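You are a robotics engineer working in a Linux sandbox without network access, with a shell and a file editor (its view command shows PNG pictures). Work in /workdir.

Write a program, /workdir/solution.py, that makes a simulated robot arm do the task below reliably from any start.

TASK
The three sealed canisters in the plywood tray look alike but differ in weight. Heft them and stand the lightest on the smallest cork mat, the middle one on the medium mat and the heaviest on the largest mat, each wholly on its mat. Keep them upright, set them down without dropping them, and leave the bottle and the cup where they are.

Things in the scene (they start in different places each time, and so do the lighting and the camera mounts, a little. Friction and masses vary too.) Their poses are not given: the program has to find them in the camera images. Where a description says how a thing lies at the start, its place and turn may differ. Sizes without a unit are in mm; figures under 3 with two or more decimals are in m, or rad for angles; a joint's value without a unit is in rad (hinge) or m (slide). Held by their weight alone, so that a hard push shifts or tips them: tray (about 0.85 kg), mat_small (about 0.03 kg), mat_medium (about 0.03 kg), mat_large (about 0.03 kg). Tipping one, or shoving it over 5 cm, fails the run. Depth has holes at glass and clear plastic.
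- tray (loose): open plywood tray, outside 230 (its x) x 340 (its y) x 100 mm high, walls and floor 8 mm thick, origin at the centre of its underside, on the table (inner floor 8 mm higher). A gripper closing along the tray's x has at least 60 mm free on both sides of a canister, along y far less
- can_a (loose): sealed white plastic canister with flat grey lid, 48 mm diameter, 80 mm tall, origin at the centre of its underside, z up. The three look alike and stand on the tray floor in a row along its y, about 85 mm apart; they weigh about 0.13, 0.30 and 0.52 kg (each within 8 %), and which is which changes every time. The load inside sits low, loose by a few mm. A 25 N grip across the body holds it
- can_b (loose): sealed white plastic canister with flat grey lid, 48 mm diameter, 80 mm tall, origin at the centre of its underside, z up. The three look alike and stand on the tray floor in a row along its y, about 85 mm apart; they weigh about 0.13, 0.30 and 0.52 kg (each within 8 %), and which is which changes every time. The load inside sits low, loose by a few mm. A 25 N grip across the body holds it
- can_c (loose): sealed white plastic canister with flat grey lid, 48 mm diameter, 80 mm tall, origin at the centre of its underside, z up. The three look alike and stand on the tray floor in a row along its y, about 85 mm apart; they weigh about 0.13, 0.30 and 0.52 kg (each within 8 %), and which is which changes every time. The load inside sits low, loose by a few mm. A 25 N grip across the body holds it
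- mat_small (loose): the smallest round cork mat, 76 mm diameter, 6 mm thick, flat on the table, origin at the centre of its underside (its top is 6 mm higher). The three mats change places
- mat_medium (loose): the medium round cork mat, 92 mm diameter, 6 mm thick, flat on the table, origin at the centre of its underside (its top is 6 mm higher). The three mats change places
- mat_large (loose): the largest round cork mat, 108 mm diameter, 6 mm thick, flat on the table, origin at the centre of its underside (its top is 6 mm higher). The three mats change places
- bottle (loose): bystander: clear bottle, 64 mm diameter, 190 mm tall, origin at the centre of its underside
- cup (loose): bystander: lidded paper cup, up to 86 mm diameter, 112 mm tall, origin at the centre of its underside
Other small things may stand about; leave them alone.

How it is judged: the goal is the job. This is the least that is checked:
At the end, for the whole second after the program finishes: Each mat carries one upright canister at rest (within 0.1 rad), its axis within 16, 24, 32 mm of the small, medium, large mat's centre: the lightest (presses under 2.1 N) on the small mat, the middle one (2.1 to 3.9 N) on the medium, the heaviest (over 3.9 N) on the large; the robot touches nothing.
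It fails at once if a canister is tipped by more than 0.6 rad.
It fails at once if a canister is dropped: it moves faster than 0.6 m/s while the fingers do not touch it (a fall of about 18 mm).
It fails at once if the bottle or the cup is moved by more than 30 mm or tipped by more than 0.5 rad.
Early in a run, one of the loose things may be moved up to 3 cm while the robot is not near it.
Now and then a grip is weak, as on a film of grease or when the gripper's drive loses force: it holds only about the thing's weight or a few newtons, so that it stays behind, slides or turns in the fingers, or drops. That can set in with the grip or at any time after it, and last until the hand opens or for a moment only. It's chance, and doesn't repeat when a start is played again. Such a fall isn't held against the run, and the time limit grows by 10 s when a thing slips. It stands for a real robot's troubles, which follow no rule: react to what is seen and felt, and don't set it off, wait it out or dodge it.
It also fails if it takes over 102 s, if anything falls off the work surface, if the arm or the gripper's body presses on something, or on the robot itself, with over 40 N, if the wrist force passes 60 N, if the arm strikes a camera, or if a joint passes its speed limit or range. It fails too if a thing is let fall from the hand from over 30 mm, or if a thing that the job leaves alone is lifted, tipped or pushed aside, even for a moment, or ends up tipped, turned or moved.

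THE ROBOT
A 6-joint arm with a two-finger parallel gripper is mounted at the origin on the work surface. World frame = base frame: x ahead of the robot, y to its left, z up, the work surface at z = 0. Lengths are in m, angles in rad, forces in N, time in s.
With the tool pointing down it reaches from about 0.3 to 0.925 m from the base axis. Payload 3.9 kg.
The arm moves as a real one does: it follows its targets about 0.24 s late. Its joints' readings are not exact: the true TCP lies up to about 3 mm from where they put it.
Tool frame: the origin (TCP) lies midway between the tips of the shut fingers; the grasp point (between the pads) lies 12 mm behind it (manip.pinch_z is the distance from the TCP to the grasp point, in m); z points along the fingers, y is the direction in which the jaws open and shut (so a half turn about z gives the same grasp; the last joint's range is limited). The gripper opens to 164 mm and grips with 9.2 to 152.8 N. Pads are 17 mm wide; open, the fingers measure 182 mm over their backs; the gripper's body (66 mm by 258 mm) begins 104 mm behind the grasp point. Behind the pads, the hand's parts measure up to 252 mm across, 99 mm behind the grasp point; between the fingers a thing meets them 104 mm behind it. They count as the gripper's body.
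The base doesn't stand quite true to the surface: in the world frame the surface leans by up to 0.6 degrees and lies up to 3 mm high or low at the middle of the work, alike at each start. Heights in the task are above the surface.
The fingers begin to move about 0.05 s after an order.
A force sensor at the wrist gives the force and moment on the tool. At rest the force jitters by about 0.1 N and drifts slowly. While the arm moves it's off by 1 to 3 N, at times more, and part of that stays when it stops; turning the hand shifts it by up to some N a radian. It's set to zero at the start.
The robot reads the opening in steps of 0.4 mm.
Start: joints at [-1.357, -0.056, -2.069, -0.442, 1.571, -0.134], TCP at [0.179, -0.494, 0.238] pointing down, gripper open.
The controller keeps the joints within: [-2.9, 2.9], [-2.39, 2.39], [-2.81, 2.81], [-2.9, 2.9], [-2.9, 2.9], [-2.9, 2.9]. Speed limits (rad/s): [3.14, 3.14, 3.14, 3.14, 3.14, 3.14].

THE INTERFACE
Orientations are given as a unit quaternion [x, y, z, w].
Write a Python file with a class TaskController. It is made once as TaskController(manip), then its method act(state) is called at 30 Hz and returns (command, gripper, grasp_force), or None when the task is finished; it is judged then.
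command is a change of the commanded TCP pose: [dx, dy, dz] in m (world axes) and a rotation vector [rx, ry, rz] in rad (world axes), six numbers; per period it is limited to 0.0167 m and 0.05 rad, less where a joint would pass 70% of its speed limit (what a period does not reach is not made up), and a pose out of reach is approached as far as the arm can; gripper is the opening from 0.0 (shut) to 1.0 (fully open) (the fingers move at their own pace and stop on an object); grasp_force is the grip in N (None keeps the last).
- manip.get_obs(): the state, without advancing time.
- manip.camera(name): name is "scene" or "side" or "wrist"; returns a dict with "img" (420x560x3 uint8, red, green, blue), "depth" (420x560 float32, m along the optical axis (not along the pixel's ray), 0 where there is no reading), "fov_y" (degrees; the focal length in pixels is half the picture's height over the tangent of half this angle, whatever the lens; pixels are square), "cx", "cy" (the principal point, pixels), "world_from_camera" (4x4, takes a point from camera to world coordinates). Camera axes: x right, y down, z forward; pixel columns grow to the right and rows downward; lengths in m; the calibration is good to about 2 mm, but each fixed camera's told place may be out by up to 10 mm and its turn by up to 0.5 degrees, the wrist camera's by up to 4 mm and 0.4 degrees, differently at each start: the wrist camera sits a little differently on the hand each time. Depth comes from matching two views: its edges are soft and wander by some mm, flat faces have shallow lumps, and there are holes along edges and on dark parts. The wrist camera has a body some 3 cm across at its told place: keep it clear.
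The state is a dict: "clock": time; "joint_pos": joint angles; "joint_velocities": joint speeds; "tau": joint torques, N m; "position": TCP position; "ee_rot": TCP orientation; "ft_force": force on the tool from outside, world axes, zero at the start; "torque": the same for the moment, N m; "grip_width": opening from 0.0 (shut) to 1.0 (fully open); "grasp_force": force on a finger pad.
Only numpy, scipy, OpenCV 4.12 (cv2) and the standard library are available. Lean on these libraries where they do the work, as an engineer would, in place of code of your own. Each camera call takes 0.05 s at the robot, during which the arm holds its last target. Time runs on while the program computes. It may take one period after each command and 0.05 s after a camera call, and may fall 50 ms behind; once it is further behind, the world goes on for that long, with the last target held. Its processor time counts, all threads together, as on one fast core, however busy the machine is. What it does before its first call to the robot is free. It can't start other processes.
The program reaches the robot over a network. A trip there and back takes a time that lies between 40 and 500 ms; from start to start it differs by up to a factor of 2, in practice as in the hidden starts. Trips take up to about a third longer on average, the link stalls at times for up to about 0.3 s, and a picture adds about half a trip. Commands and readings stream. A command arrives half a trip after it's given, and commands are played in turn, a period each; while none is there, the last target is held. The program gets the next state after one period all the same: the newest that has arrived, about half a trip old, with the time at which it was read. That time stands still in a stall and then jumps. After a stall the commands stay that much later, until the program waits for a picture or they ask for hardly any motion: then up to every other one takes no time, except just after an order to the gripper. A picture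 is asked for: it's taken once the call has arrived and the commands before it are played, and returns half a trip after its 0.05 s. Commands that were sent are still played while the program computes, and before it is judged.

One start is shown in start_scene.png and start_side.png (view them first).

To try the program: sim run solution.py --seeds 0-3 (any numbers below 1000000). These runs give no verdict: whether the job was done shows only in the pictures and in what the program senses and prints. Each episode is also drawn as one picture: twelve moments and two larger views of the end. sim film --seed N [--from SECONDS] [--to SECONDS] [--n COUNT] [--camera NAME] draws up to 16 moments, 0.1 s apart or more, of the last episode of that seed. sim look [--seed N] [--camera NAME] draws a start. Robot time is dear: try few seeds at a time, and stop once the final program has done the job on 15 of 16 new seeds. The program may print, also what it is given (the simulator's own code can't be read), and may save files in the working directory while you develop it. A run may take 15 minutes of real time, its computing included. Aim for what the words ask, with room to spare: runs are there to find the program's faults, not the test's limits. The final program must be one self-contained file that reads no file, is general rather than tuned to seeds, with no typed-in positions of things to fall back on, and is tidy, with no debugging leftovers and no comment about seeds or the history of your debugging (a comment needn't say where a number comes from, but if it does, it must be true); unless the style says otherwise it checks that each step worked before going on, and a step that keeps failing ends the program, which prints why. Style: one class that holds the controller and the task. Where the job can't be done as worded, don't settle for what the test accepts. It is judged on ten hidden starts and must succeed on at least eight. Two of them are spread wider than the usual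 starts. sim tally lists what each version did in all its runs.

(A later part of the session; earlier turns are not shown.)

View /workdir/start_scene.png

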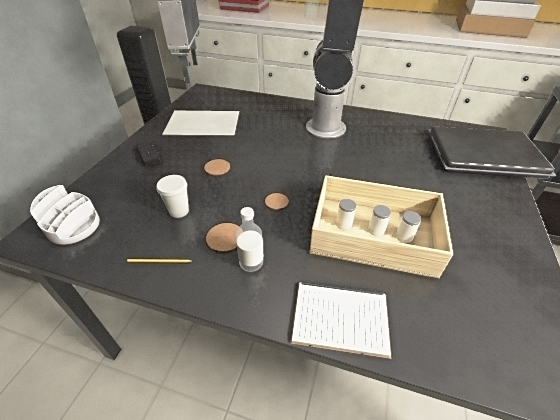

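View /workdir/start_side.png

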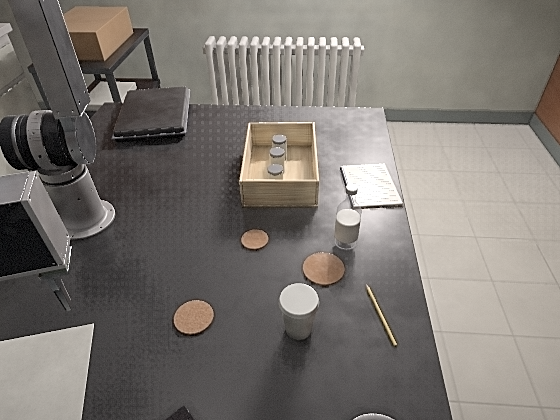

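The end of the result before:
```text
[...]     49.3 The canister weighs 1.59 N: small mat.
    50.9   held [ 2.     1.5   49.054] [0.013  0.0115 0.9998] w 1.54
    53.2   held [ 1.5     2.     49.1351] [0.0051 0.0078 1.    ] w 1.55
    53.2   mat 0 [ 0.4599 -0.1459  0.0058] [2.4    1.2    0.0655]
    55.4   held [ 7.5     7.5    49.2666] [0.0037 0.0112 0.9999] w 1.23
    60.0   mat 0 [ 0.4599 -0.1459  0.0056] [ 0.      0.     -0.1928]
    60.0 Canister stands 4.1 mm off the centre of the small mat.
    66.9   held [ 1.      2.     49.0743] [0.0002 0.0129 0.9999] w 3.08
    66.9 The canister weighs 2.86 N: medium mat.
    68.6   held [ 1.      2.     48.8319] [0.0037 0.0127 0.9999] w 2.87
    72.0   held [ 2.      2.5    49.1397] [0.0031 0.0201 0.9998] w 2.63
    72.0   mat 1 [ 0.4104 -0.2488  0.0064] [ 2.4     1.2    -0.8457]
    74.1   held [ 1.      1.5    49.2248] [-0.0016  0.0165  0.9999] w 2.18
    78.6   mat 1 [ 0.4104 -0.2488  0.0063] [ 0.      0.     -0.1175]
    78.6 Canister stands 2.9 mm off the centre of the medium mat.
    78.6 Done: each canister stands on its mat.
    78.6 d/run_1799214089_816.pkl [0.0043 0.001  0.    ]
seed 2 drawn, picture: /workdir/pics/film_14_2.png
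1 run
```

```bash
cd /workdir; python3 -c "import matplotlib; print(matplotlib.__version__)"; cat > pl.py <<'E'
import pickle,glob,cv2,numpy as np,sys
f=sys.argv[1] if len(sys.argv)>1 else sorted(glob.glob('d/run*'))[-1]
log,pics=pickle.load(open(f,'rb'))
t=np.array([l['clock'] for l in log]);t0,t1=(float(sys.argv[2]),float(sys.argv[3])) if len(sys.argv)>3 else (0,t[-1])
S=[('z',[[l['position'][2],l['cmd'][2]] for l in log],0,.3,.05),('F',[l['ft_force'][::-1] for l in log],-8,8,1),('Fz',[[l['ft_force'][2]] for l in log],-10,50,10),('grip',[[l['grip_width']*164,l['grasp_force']] for l in log],0,100,25)]
im=np.full((1300,2000,3),255,'u1');y0=0
for (n,d,lo,hi,g),H in zip(S,(300,550,200,230)):
    d=np.array(d)
    for v in np.arange(lo,hi,g): y=int(y0+H-(v-lo)/(hi-lo)*H);cv2.line(im,(0,y),(2000,y),(220,)*3);cv2.putText(im,'%s %.2g'%(n,v),(0,y),0,.4,(0,0,0))
    for k in range(d.shape[1])[::-1]: cv2.polylines(im,[np.c_[(t-t0)/(t1-t0)*2000,y0+H-(d[:,k].clip(lo,hi)-lo)/(hi-lo)*H].astype('i4')],0,[(200,0,0),(0,170,0),(150,150,255)][k])
    y0+=H
for x in np.arange(np.ceil(t0),t1,1 if t1-t0<40 else 5): cv2.putText(im,'%d'%x,(int((x-t0)/(t1-t0)*2000),1295),0,.5,(0,0,0))
cv2.imwrite('m.png',im)
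W=[cv2.putText(np.ascontiguousarray(p['img'][:320,80:480,::-1]),'%.1f'%s['clock'],(5,20),0,.7,(0,255,255),2) for n,p,s in pics if n=='wrist' and t0<=s['clock']<=t1+1][:25]
W+=[W[0]*0]*(-len(W)%5);cv2.imwrite('w.png',np.vstack([np.hstack(W[i:i+5]) for i in range(0,len(W),5)]))
E
python3 pl.py
```

View /workdir/m.png

View /workdir/w.png

```text
Traceback (most recent call last):
  File "<string>", line 1, in <module>
    import matplotlib; print(matplotlib.__version__)
    ^^^^^^^^^^^^^^^^^
ModuleNotFoundError: No module named 'matplotlib'
```

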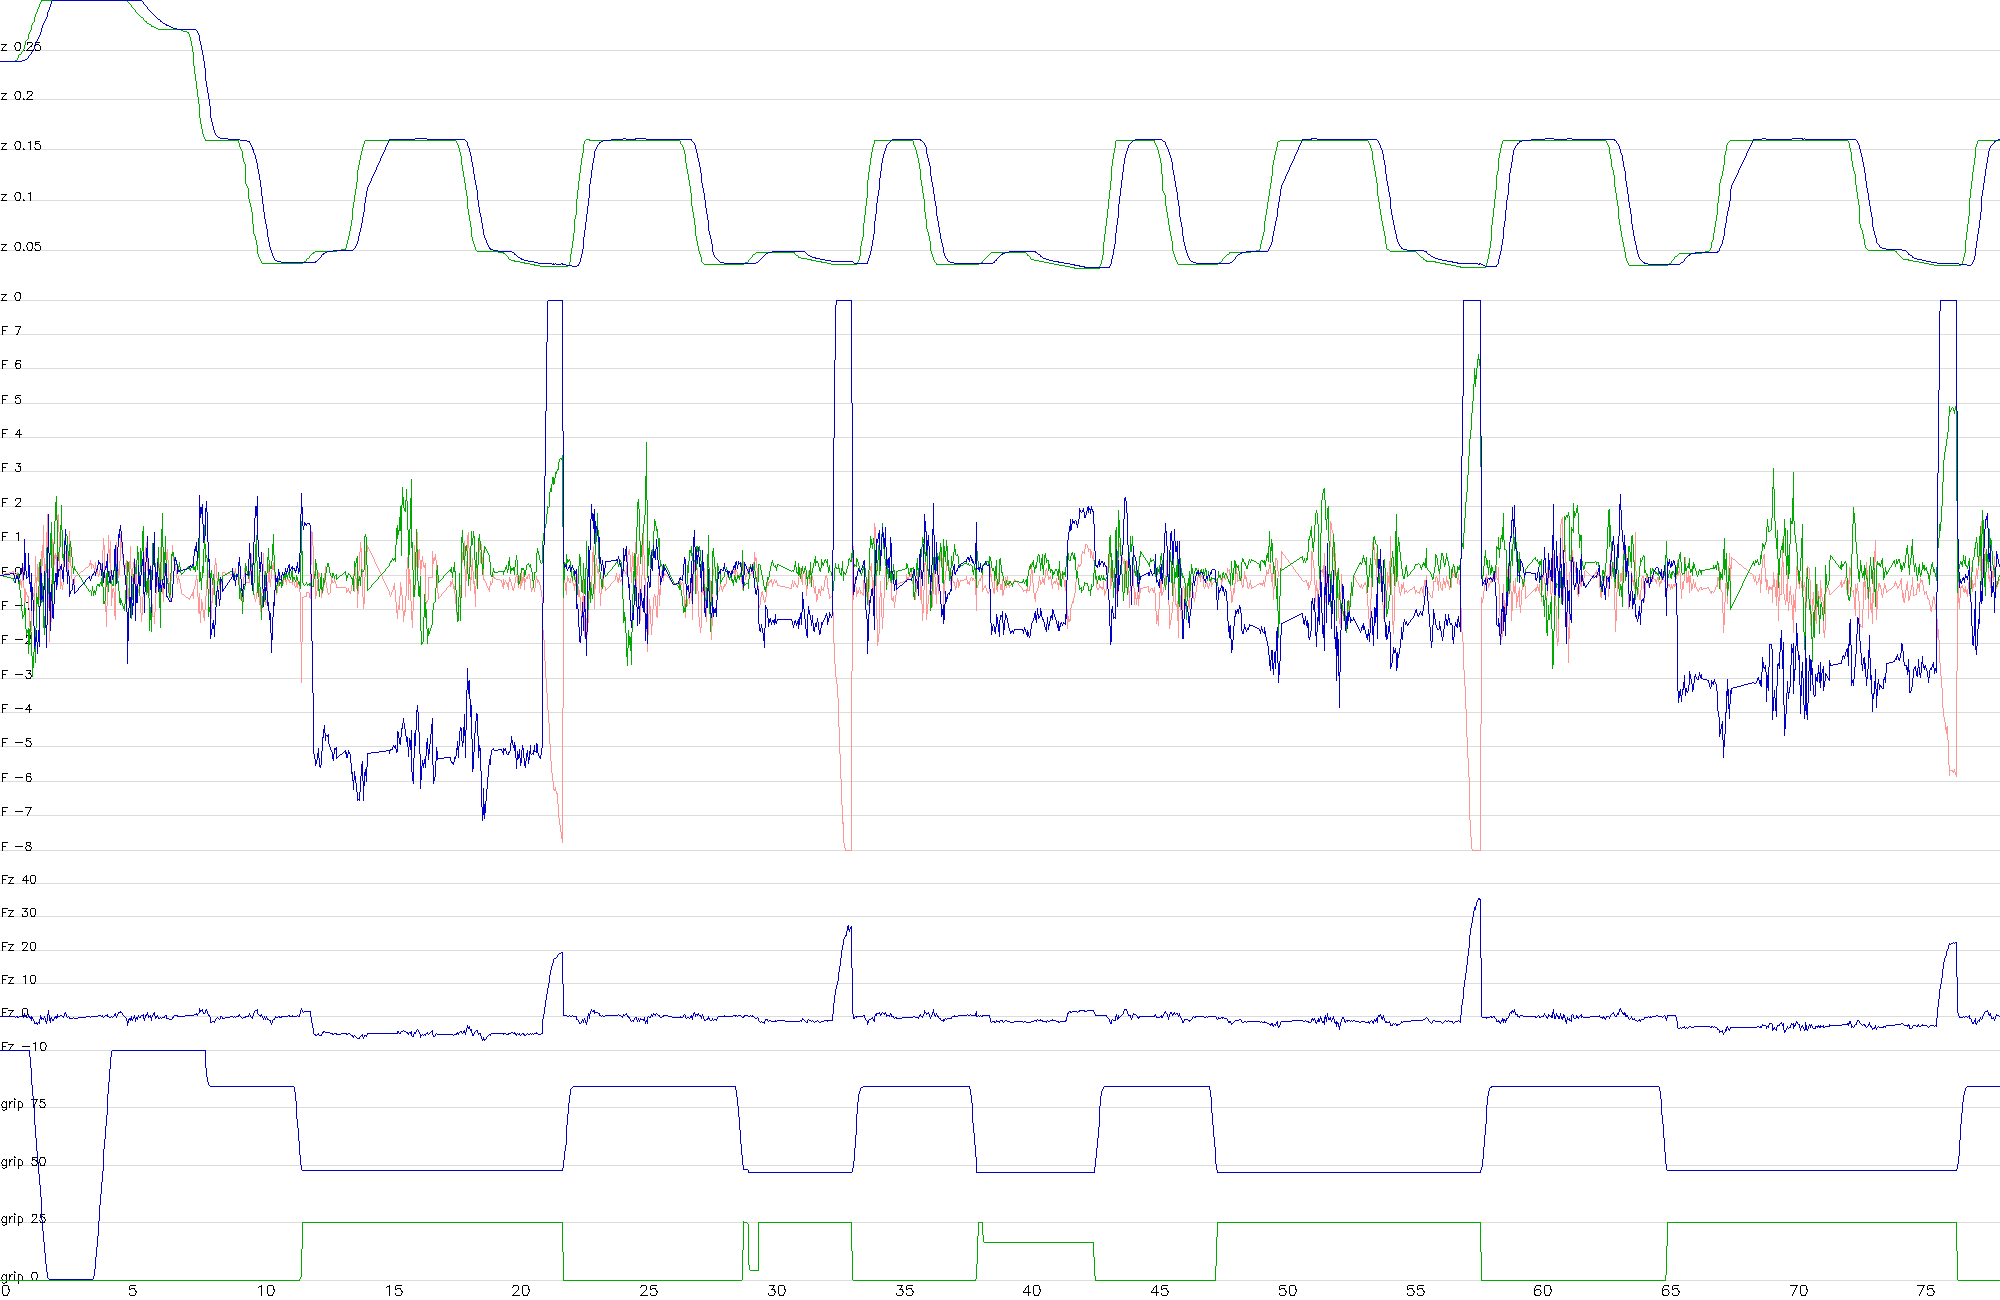

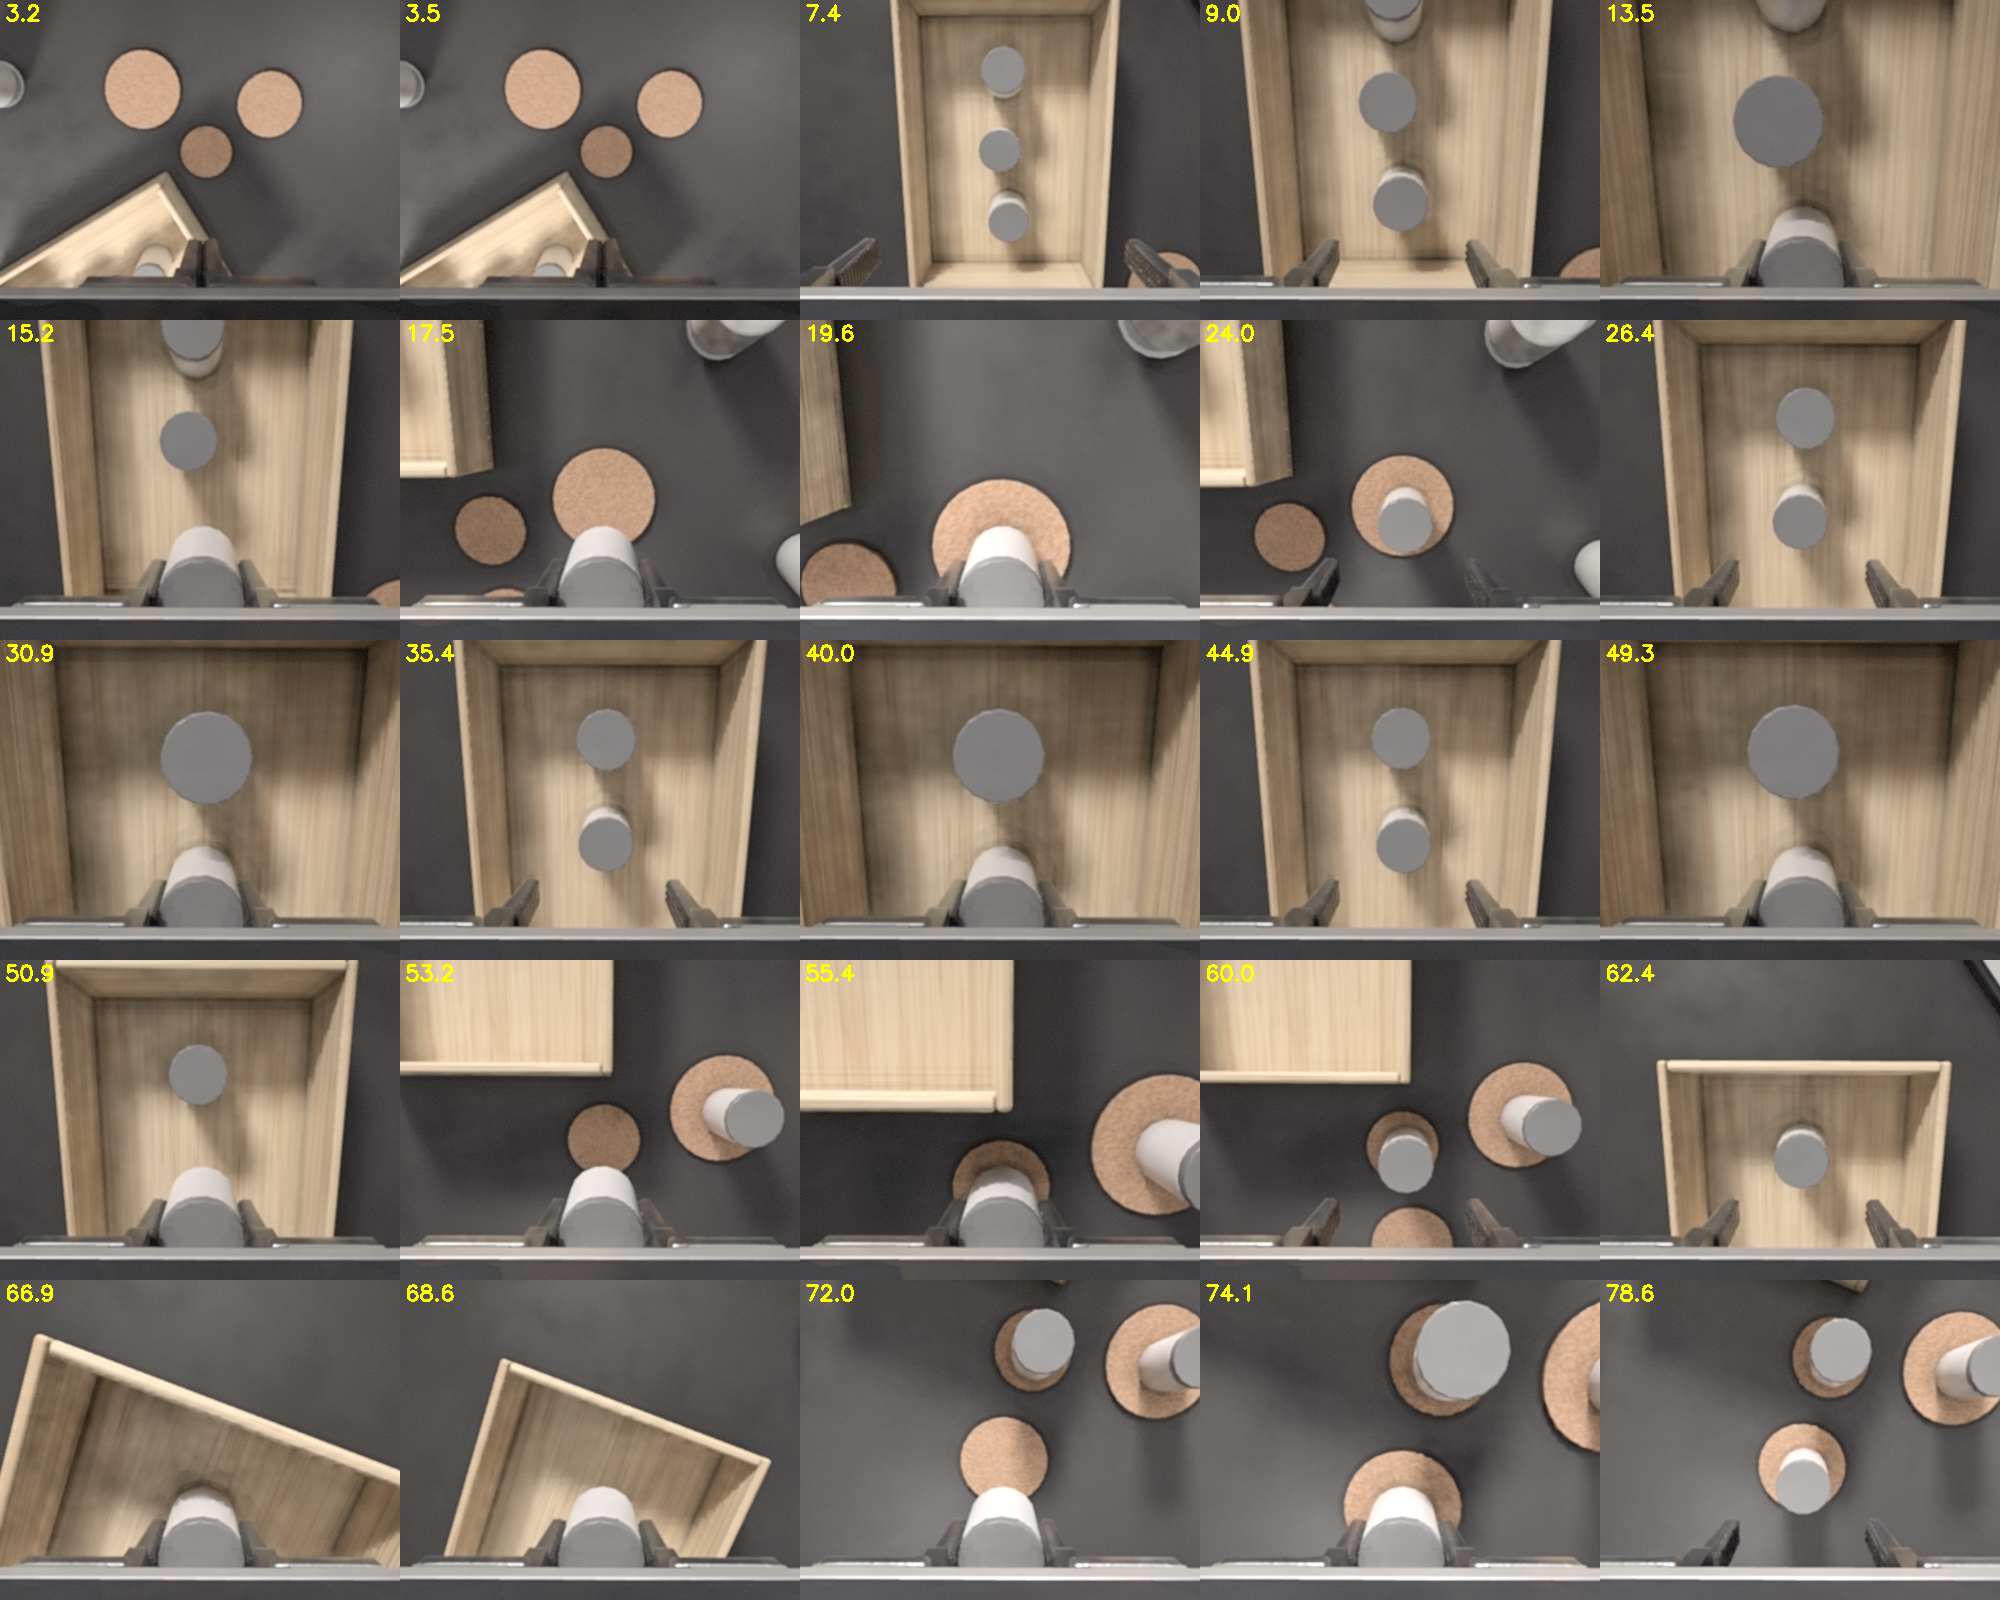

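```bash
cd /workdir; cat > f.py <<'E'
import pickle,glob,numpy as np,sys
np.set_printoptions(precision=2,suppress=True,linewidth=200)
log,pics=pickle.load(open(sorted(glob.glob('d/run*'))[-1],'rb'))
for a,b in((10.4,13.6),(20.3,22.2),(28.4,29.8),(37.6,38.6)):
  for l in log[::2]:
    if a<l['clock']<b: print('%.2f z %.1f cmd %.1f'%(l['clock'],l['position'][2]*1e3,l['cmd'][2]*1e3),l['ft_force'],l['tau'][1:4],'%.1f %.1f'%(l['grip_width']*164,l['grasp_force']))
  print()
E
python3 f.py; python3 pl.py $(ls d/run*|tail -1) 24 50
```

View /workdir/m.png

```text
10.43 z 73.4 cmd 36.7 [-0.75 -0.1  -0.01] [-23.49  16.72  -8.7 ] 83.9 0.0
10.48 z 65.7 cmd 36.7 [-0.73  0.24 -0.87] [-25.31  16.14  -8.6 ] 83.9 0.0
10.56 z 55.8 cmd 36.7 [-0.1   0.11 -1.29] [-27.86  15.28  -8.45] 83.9 0.0
10.63 z 48.1 cmd 36.7 [ 0.06  0.2  -2.26] [-29.83  14.56  -8.32] 83.9 0.0
10.70 z 43.6 cmd 36.7 [ 0.37  1.18 -0.93] [-29.59  13.88  -8.38] 83.9 0.0
10.75 z 41.4 cmd 36.7 [ 0.11  0.22 -0.89] [-28.53  13.46  -8.46] 83.9 0.0
10.83 z 39.3 cmd 36.7 [-0.56 -0.5  -0.15] [-26.94  12.89  -8.57] 83.9 0.0
10.90 z 38.5 cmd 36.7 [-0.21 -0.11  0.17] [-26.19  12.64  -8.61] 83.9 0.0
10.96 z 38.1 cmd 36.7 [ 0.01 -0.29 -0.12] [-25.78  12.52  -8.63] 83.9 0.0
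11.03 z 37.7 cmd 36.7 [-0.15 -0.36 -0.06] [-25.47  12.44  -8.67] 83.9 0.0
11.10 z 37.6 cmd 36.7 [-0.23 -0.02 -0.01] [-25.33  12.39  -8.68] 83.9 0.0
11.16 z 37.5 cmd 36.7 [-0.13  0.05  0.12] [-25.28  12.36  -8.69] 83.9 0.0
11.23 z 37.4 cmd 36.7 [-0.27  0.02  0.06] [-25.22  12.33  -8.69] 83.9 0.0
11.29 z 37.4 cmd 36.7 [-0.17  0.08  0.28] [-25.23  12.35  -8.71] 83.9 0.0
11.34 z 37.3 cmd 36.7 [-0.22 -0.04  0.06] [-25.22  12.33  -8.71] 83.9 0.0
11.43 z 37.3 cmd 36.7 [-0.21  0.19  0.26] [-25.2   12.34  -8.72] 83.9 0.0
11.48 z 37.2 cmd 36.7 [-0.14 -0.06  0.19] [-25.21  12.31  -8.69] 83.9 0.0
11.57 z 37.2 cmd 36.7 [-0.37 -0.2   0.08] [-25.21  12.31  -8.72] 80.0 0.0
11.62 z 37.2 cmd 36.7 [-0.   -0.02  0.12] [-25.21  12.32  -8.71] 72.4 0.0
11.68 z 37.2 cmd 36.7 [-0.21 -0.25  0.06] [-25.18  12.33  -8.71] 64.1 0.0
11.77 z 37.2 cmd 36.7 [-0.78 -0.4   1.15] [-25.21  12.33  -8.73] 52.1 1.0
11.82 z 37.2 cmd 36.8 [-0.79 -0.15  1.61] [-25.13  12.85  -8.55] 47.7 25.0
11.88 z 37.2 cmd 37.4 [-0.66 -0.26  1.39] [-25.11  12.85  -8.61] 47.7 25.0
11.93 z 37.2 cmd 38.7 [-0.63 -0.31  1.53] [-25.1   12.84  -8.64] 47.7 25.0
12.00 z 37.1 cmd 40.3 [-0.52 -0.21  1.45] [-25.07  12.86  -8.62] 47.7 25.0
12.10 z 37.2 cmd 42.2 [-0.54 -0.25  1.47] [-26.24  12.92  -8.46] 47.7 25.0
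12.16 z 37.1 cmd 44.2 [-0.67 -0.24  1.4 ] [-32.21  13.52  -7.45] 47.7 25.0
12.22 z 37.2 cmd 46.0 [ 1.23 -0.34 -2.49] [-36.84  15.19  -6.87] 47.7 25.0
12.28 z 37.3 cmd 47.5 [-0.14 -0.27 -5.09] [-38.32  17.82  -8.  ] 47.7 25.0
12.33 z 37.7 cmd 48.4 [ 0.22 -0.01 -5.37] [-38.18  20.95  -8.07] 47.7 25.0
12.43 z 39.7 cmd 48.7 [-0.4   0.06 -5.34] [-37.22  20.92  -7.98] 47.7 25.0
12.49 z 41.3 cmd 48.7 [ 0.05 -0.64 -5.56] [-36.72  20.81  -7.91] 47.7 25.0
12.57 z 43.4 cmd 48.7 [-0.02  0.05 -5.48] [-35.98  20.98  -7.97] 47.7 25.0
12.63 z 45.2 cmd 48.7 [-0.48 -0.51 -4.71] [-35.3   21.14  -8.02] 47.7 25.0
12.68 z 46.1 cmd 48.7 [-0.45 -0.11 -4.57] [-34.91  21.17  -8.06] 47.7 25.0
12.73 z 47.2 cmd 48.7 [ 0.26 -0.06 -4.81] [-34.63  21.27  -8.06] 47.7 25.0
12.83 z 48.3 cmd 48.7 [-0.47  0.34 -4.7 ] [-34.98  21.49  -8.04] 47.7 25.0
12.88 z 48.5 cmd 48.7 [-0.55  0.29 -4.88] [-35.13  21.54  -8.04] 47.7 25.0
12.96 z 48.9 cmd 48.7 [-0.05 -0.04 -5.12] [-35.39  21.65  -8.05] 47.7 25.0
13.03 z 49.0 cmd 48.7 [-0.23  0.05 -5.31] [-35.51  21.68  -8.04] 47.7 25.0
13.07 z 49.0 cmd 48.7 [-0.2  -0.09 -5.04] [-35.57  21.71  -8.01] 47.7 25.0
13.17 z 49.1 cmd 48.7 [-0.3   0.   -5.01] [-35.6   21.72  -8.03] 47.7 25.0
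13.51 z 49.1 cmd 50.2 [-0.35  0.09 -5.11] [-35.64  21.75  -8.03] 47.7 25.0
13.58 z 49.1 cmd 54.6 [-0.5  -0.15 -5.16] [-35.63  21.74  -8.02] 47.7 25.0

20.32 z 42.2 cmd 38.1 [-0.03 -0.24 -5.08] [-44.19  19.78  -9.87] 47.7 25.0
20.40 z 41.1 cmd 37.8 [ 0.07  0.2  -5.39] [-44.11  19.67  -9.86] 47.7 25.0
20.44 z 40.6 cmd 37.5 [-0.2   0.19 -4.95] [-43.97  19.62  -9.86] 47.7 25.0
20.52 z 39.9 cmd 37.1 [-0.42  0.11 -5.56] [-43.81  19.46  -9.87] 47.7 25.0
20.57 z 39.6 cmd 36.8 [-0.2   0.02 -5.61] [-43.73  19.43  -9.87] 47.7 25.0
20.66 z 39.1 cmd 36.5 [-0.1   0.3  -5.09] [-43.63  19.35  -9.84] 47.7 25.0
20.73 z 38.8 cmd 36.1 [ 0.02  0.24 -5.28] [-43.64  19.33  -9.87] 47.7 25.0
20.77 z 38.5 cmd 35.8 [-0.24  0.3  -5.17] [-43.66  19.31  -9.87] 47.7 25.0
20.83 z 38.2 cmd 35.5 [-0.43  0.04 -5.18] [-43.64  19.29  -9.85] 47.7 25.0
20.91 z 37.8 cmd 35.1 [-0.42  0.04 -4.95] [-43.65  19.26  -9.87] 47.7 25.0
20.98 z 37.4 cmd 34.8 [-0.05  0.12 -5.17] [-43.69  19.28  -9.85] 47.7 25.0
21.04 z 37.1 cmd 34.5 [-0.23  0.77 -4.94] [-43.7   19.26  -9.85] 47.7 25.0
21.09 z 36.9 cmd 34.1 [-0.16  0.65 -5.25] [-43.71  19.22  -9.87] 47.7 25.0
21.19 z 36.4 cmd 33.8 [-0.52  0.34 -5.13] [-43.73  19.17  -9.85] 47.7 25.0
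21.25 z 36.1 cmd 33.5 [-1.88  0.88 -1.48] [-42.26  18.75  -9.64] 47.7 25.0
21.32 z 36.1 cmd 33.3 [-2.14  1.34  1.84] [-40.34  18.01  -9.07] 47.7 25.0
21.39 z 36.1 cmd 33.3 [-3.14  1.57  5.62] [-38.28  17.23  -8.64] 47.7 25.0
21.46 z 36.0 cmd 33.3 [-4.18  1.95  9.39] [-36.45  16.6   -8.23] 47.7 25.0
21.52 z 36.1 cmd 33.3 [-4.73  2.28 11.86] [-35.2   16.13  -7.93] 47.7 25.0
21.59 z 36.0 cmd 33.3 [-5.69  2.42 14.75] [-33.91  15.66  -7.55] 47.7 25.0
21.65 z 36.0 cmd 33.3 [-6.13  2.63 16.29] [-33.22  15.43  -7.41] 47.7 25.0
21.72 z 36.0 cmd 33.3 [-6.27  2.67 17.5 ] [-32.76  15.27  -7.27] 47.7 25.0
21.79 z 36.0 cmd 33.3 [-6.37  2.96 17.76] [-32.44  15.16  -7.26] 47.7 25.0
21.85 z 36.0 cmd 33.3 [-6.96  3.08 18.54] [-32.15  15.12  -7.33] 47.7 25.0
21.89 z 36.0 cmd 33.3 [-7.11  3.34 18.99] [-32.01  15.09  -7.36] 47.7 25.0
21.99 z 36.0 cmd 33.3 [-7.55  3.38 19.23] [-31.87  15.07  -7.39] 47.7 25.0
22.03 z 36.0 cmd 33.3 [-7.61  3.48 19.25] [-31.83  15.09  -7.42] 47.7 25.0
22.12 z 35.0 cmd 33.3 [-0.14  0.36  0.23] [-41.56  17.43  -7.16] 54.5 0.0
22.19 z 34.6 cmd 33.3 [-0.35  0.59  0.25] [-41.07  17.08  -6.86] 64.9 0.0

28.48 z 36.7 cmd 35.8 [0.09 0.09 0.13] [-30.06  13.83  -8.72] 83.9 0.0
28.53 z 36.5 cmd 35.8 [-0.05  0.03  0.11] [-30.03  13.82  -8.7 ] 83.9 0.0
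28.62 z 36.5 cmd 35.8 [-0.01  0.07 -0.03] [-30.    13.8   -8.72] 83.9 0.0
28.68 z 36.4 cmd 35.8 [ 0.17 -0.12  0.06] [-30.01  13.8   -8.74] 83.9 0.0
28.74 z 36.4 cmd 35.8 [ 0.15 -0.01  0.29] [-30.04  13.81  -8.72] 83.9 0.0
28.81 z 36.4 cmd 35.8 [ 0.2  -0.17  0.34] [-30.    13.79  -8.72] 83.9 0.0
28.88 z 36.4 cmd 35.8 [ 0.07 -0.02  0.18] [-29.99  13.81  -8.72] 78.0 0.0
28.95 z 36.3 cmd 35.8 [ 0.   -0.13  0.35] [-30.01  13.79  -8.73] 68.0 0.0
28.99 z 36.3 cmd 35.8 [ 0.08 -0.03  0.29] [-29.99  13.79  -8.72] 61.7 0.0
29.06 z 36.3 cmd 35.8 [-0.43  0.72 -0.17] [-29.93  13.99  -8.72] 52.1 0.2
29.15 z 36.4 cmd 36.2 [ 0.03 -0.21  0.37] [-29.91  13.93  -8.67] 48.1 25.0
29.18 z 36.3 cmd 37.1 [-0.13 -0.27  0.31] [-29.91  13.92  -8.69] 48.1 25.0
29.28 z 36.3 cmd 38.6 [ 0.22 -0.23  0.09] [-29.9   13.93  -8.68] 47.7 24.3
29.34 z 36.3 cmd 40.4 [-0.    0.15  0.1 ] [-29.88  13.92  -8.65] 46.9 5.0
29.41 z 36.3 cmd 42.3 [0.04 0.18 0.09] [-31.69  14.08  -8.36] 46.9 4.0
29.45 z 36.3 cmd 44.3 [0.12 0.29 0.15] [-35.71  14.45  -7.7 ] 46.9 3.9
29.54 z 36.5 cmd 45.9 [ 0.65  0.36 -0.25] [-40.99  16.53  -6.72] 46.9 3.9
29.62 z 37.1 cmd 47.1 [ 0.47 -0.09 -0.57] [-40.66  19.89  -6.79] 46.9 3.9
29.68 z 38.0 cmd 47.8 [-0.58 -0.08 -0.48] [-40.47  20.83  -6.93] 46.9 3.9
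29.75 z 39.8 cmd 47.8 [-0.94  0.3  -1.59] [-40.35  21.17  -7.2 ] 46.5 25.0

37.82 z 36.3 cmd 35.8 [-0.12  0.36  0.42] [-30.21  13.88  -8.71] 83.9 0.0
37.88 z 36.3 cmd 35.8 [-0.26  0.3   0.5 ] [-30.22  13.88  -8.73] 83.9 0.0
37.95 z 36.3 cmd 35.8 [-0.28  0.27  0.4 ] [-30.22  13.87  -8.73] 83.9 0.0
38.02 z 36.3 cmd 35.8 [-0.08  0.28  0.47] [-30.21  13.85  -8.74] 78.8 0.0
38.08 z 36.3 cmd 35.8 [-0.17  0.18  0.44] [-30.21  13.84  -8.74] 70.4 0.0
38.14 z 36.3 cmd 35.8 [-0.16  0.29  0.3 ] [-30.2   13.88  -8.73] 61.7 0.0
38.22 z 36.3 cmd 35.8 [-1.04 -0.35  1.52] [-30.21  13.86  -8.73] 50.9 0.8
38.24 z 36.3 cmd 35.8 [-0.42  0.87  0.17] [-30.2   14.01  -8.75] 46.9 1.2
38.35 z 36.3 cmd 36.1 [-0.12  0.18  0.11] [-30.3   13.93  -8.73] 46.5 25.0
38.42 z 36.3 cmd 37.1 [-0.03  0.14  0.11] [-30.33  13.94  -8.71] 46.5 25.0
38.47 z 36.3 cmd 38.5 [-0.47  0.27  0.25] [-30.33  13.95  -8.72] 46.5 22.0
38.55 z 36.3 cmd 40.3 [-0.36  0.3   0.31] [-30.31  13.98  -8.72] 46.5 16.5
```

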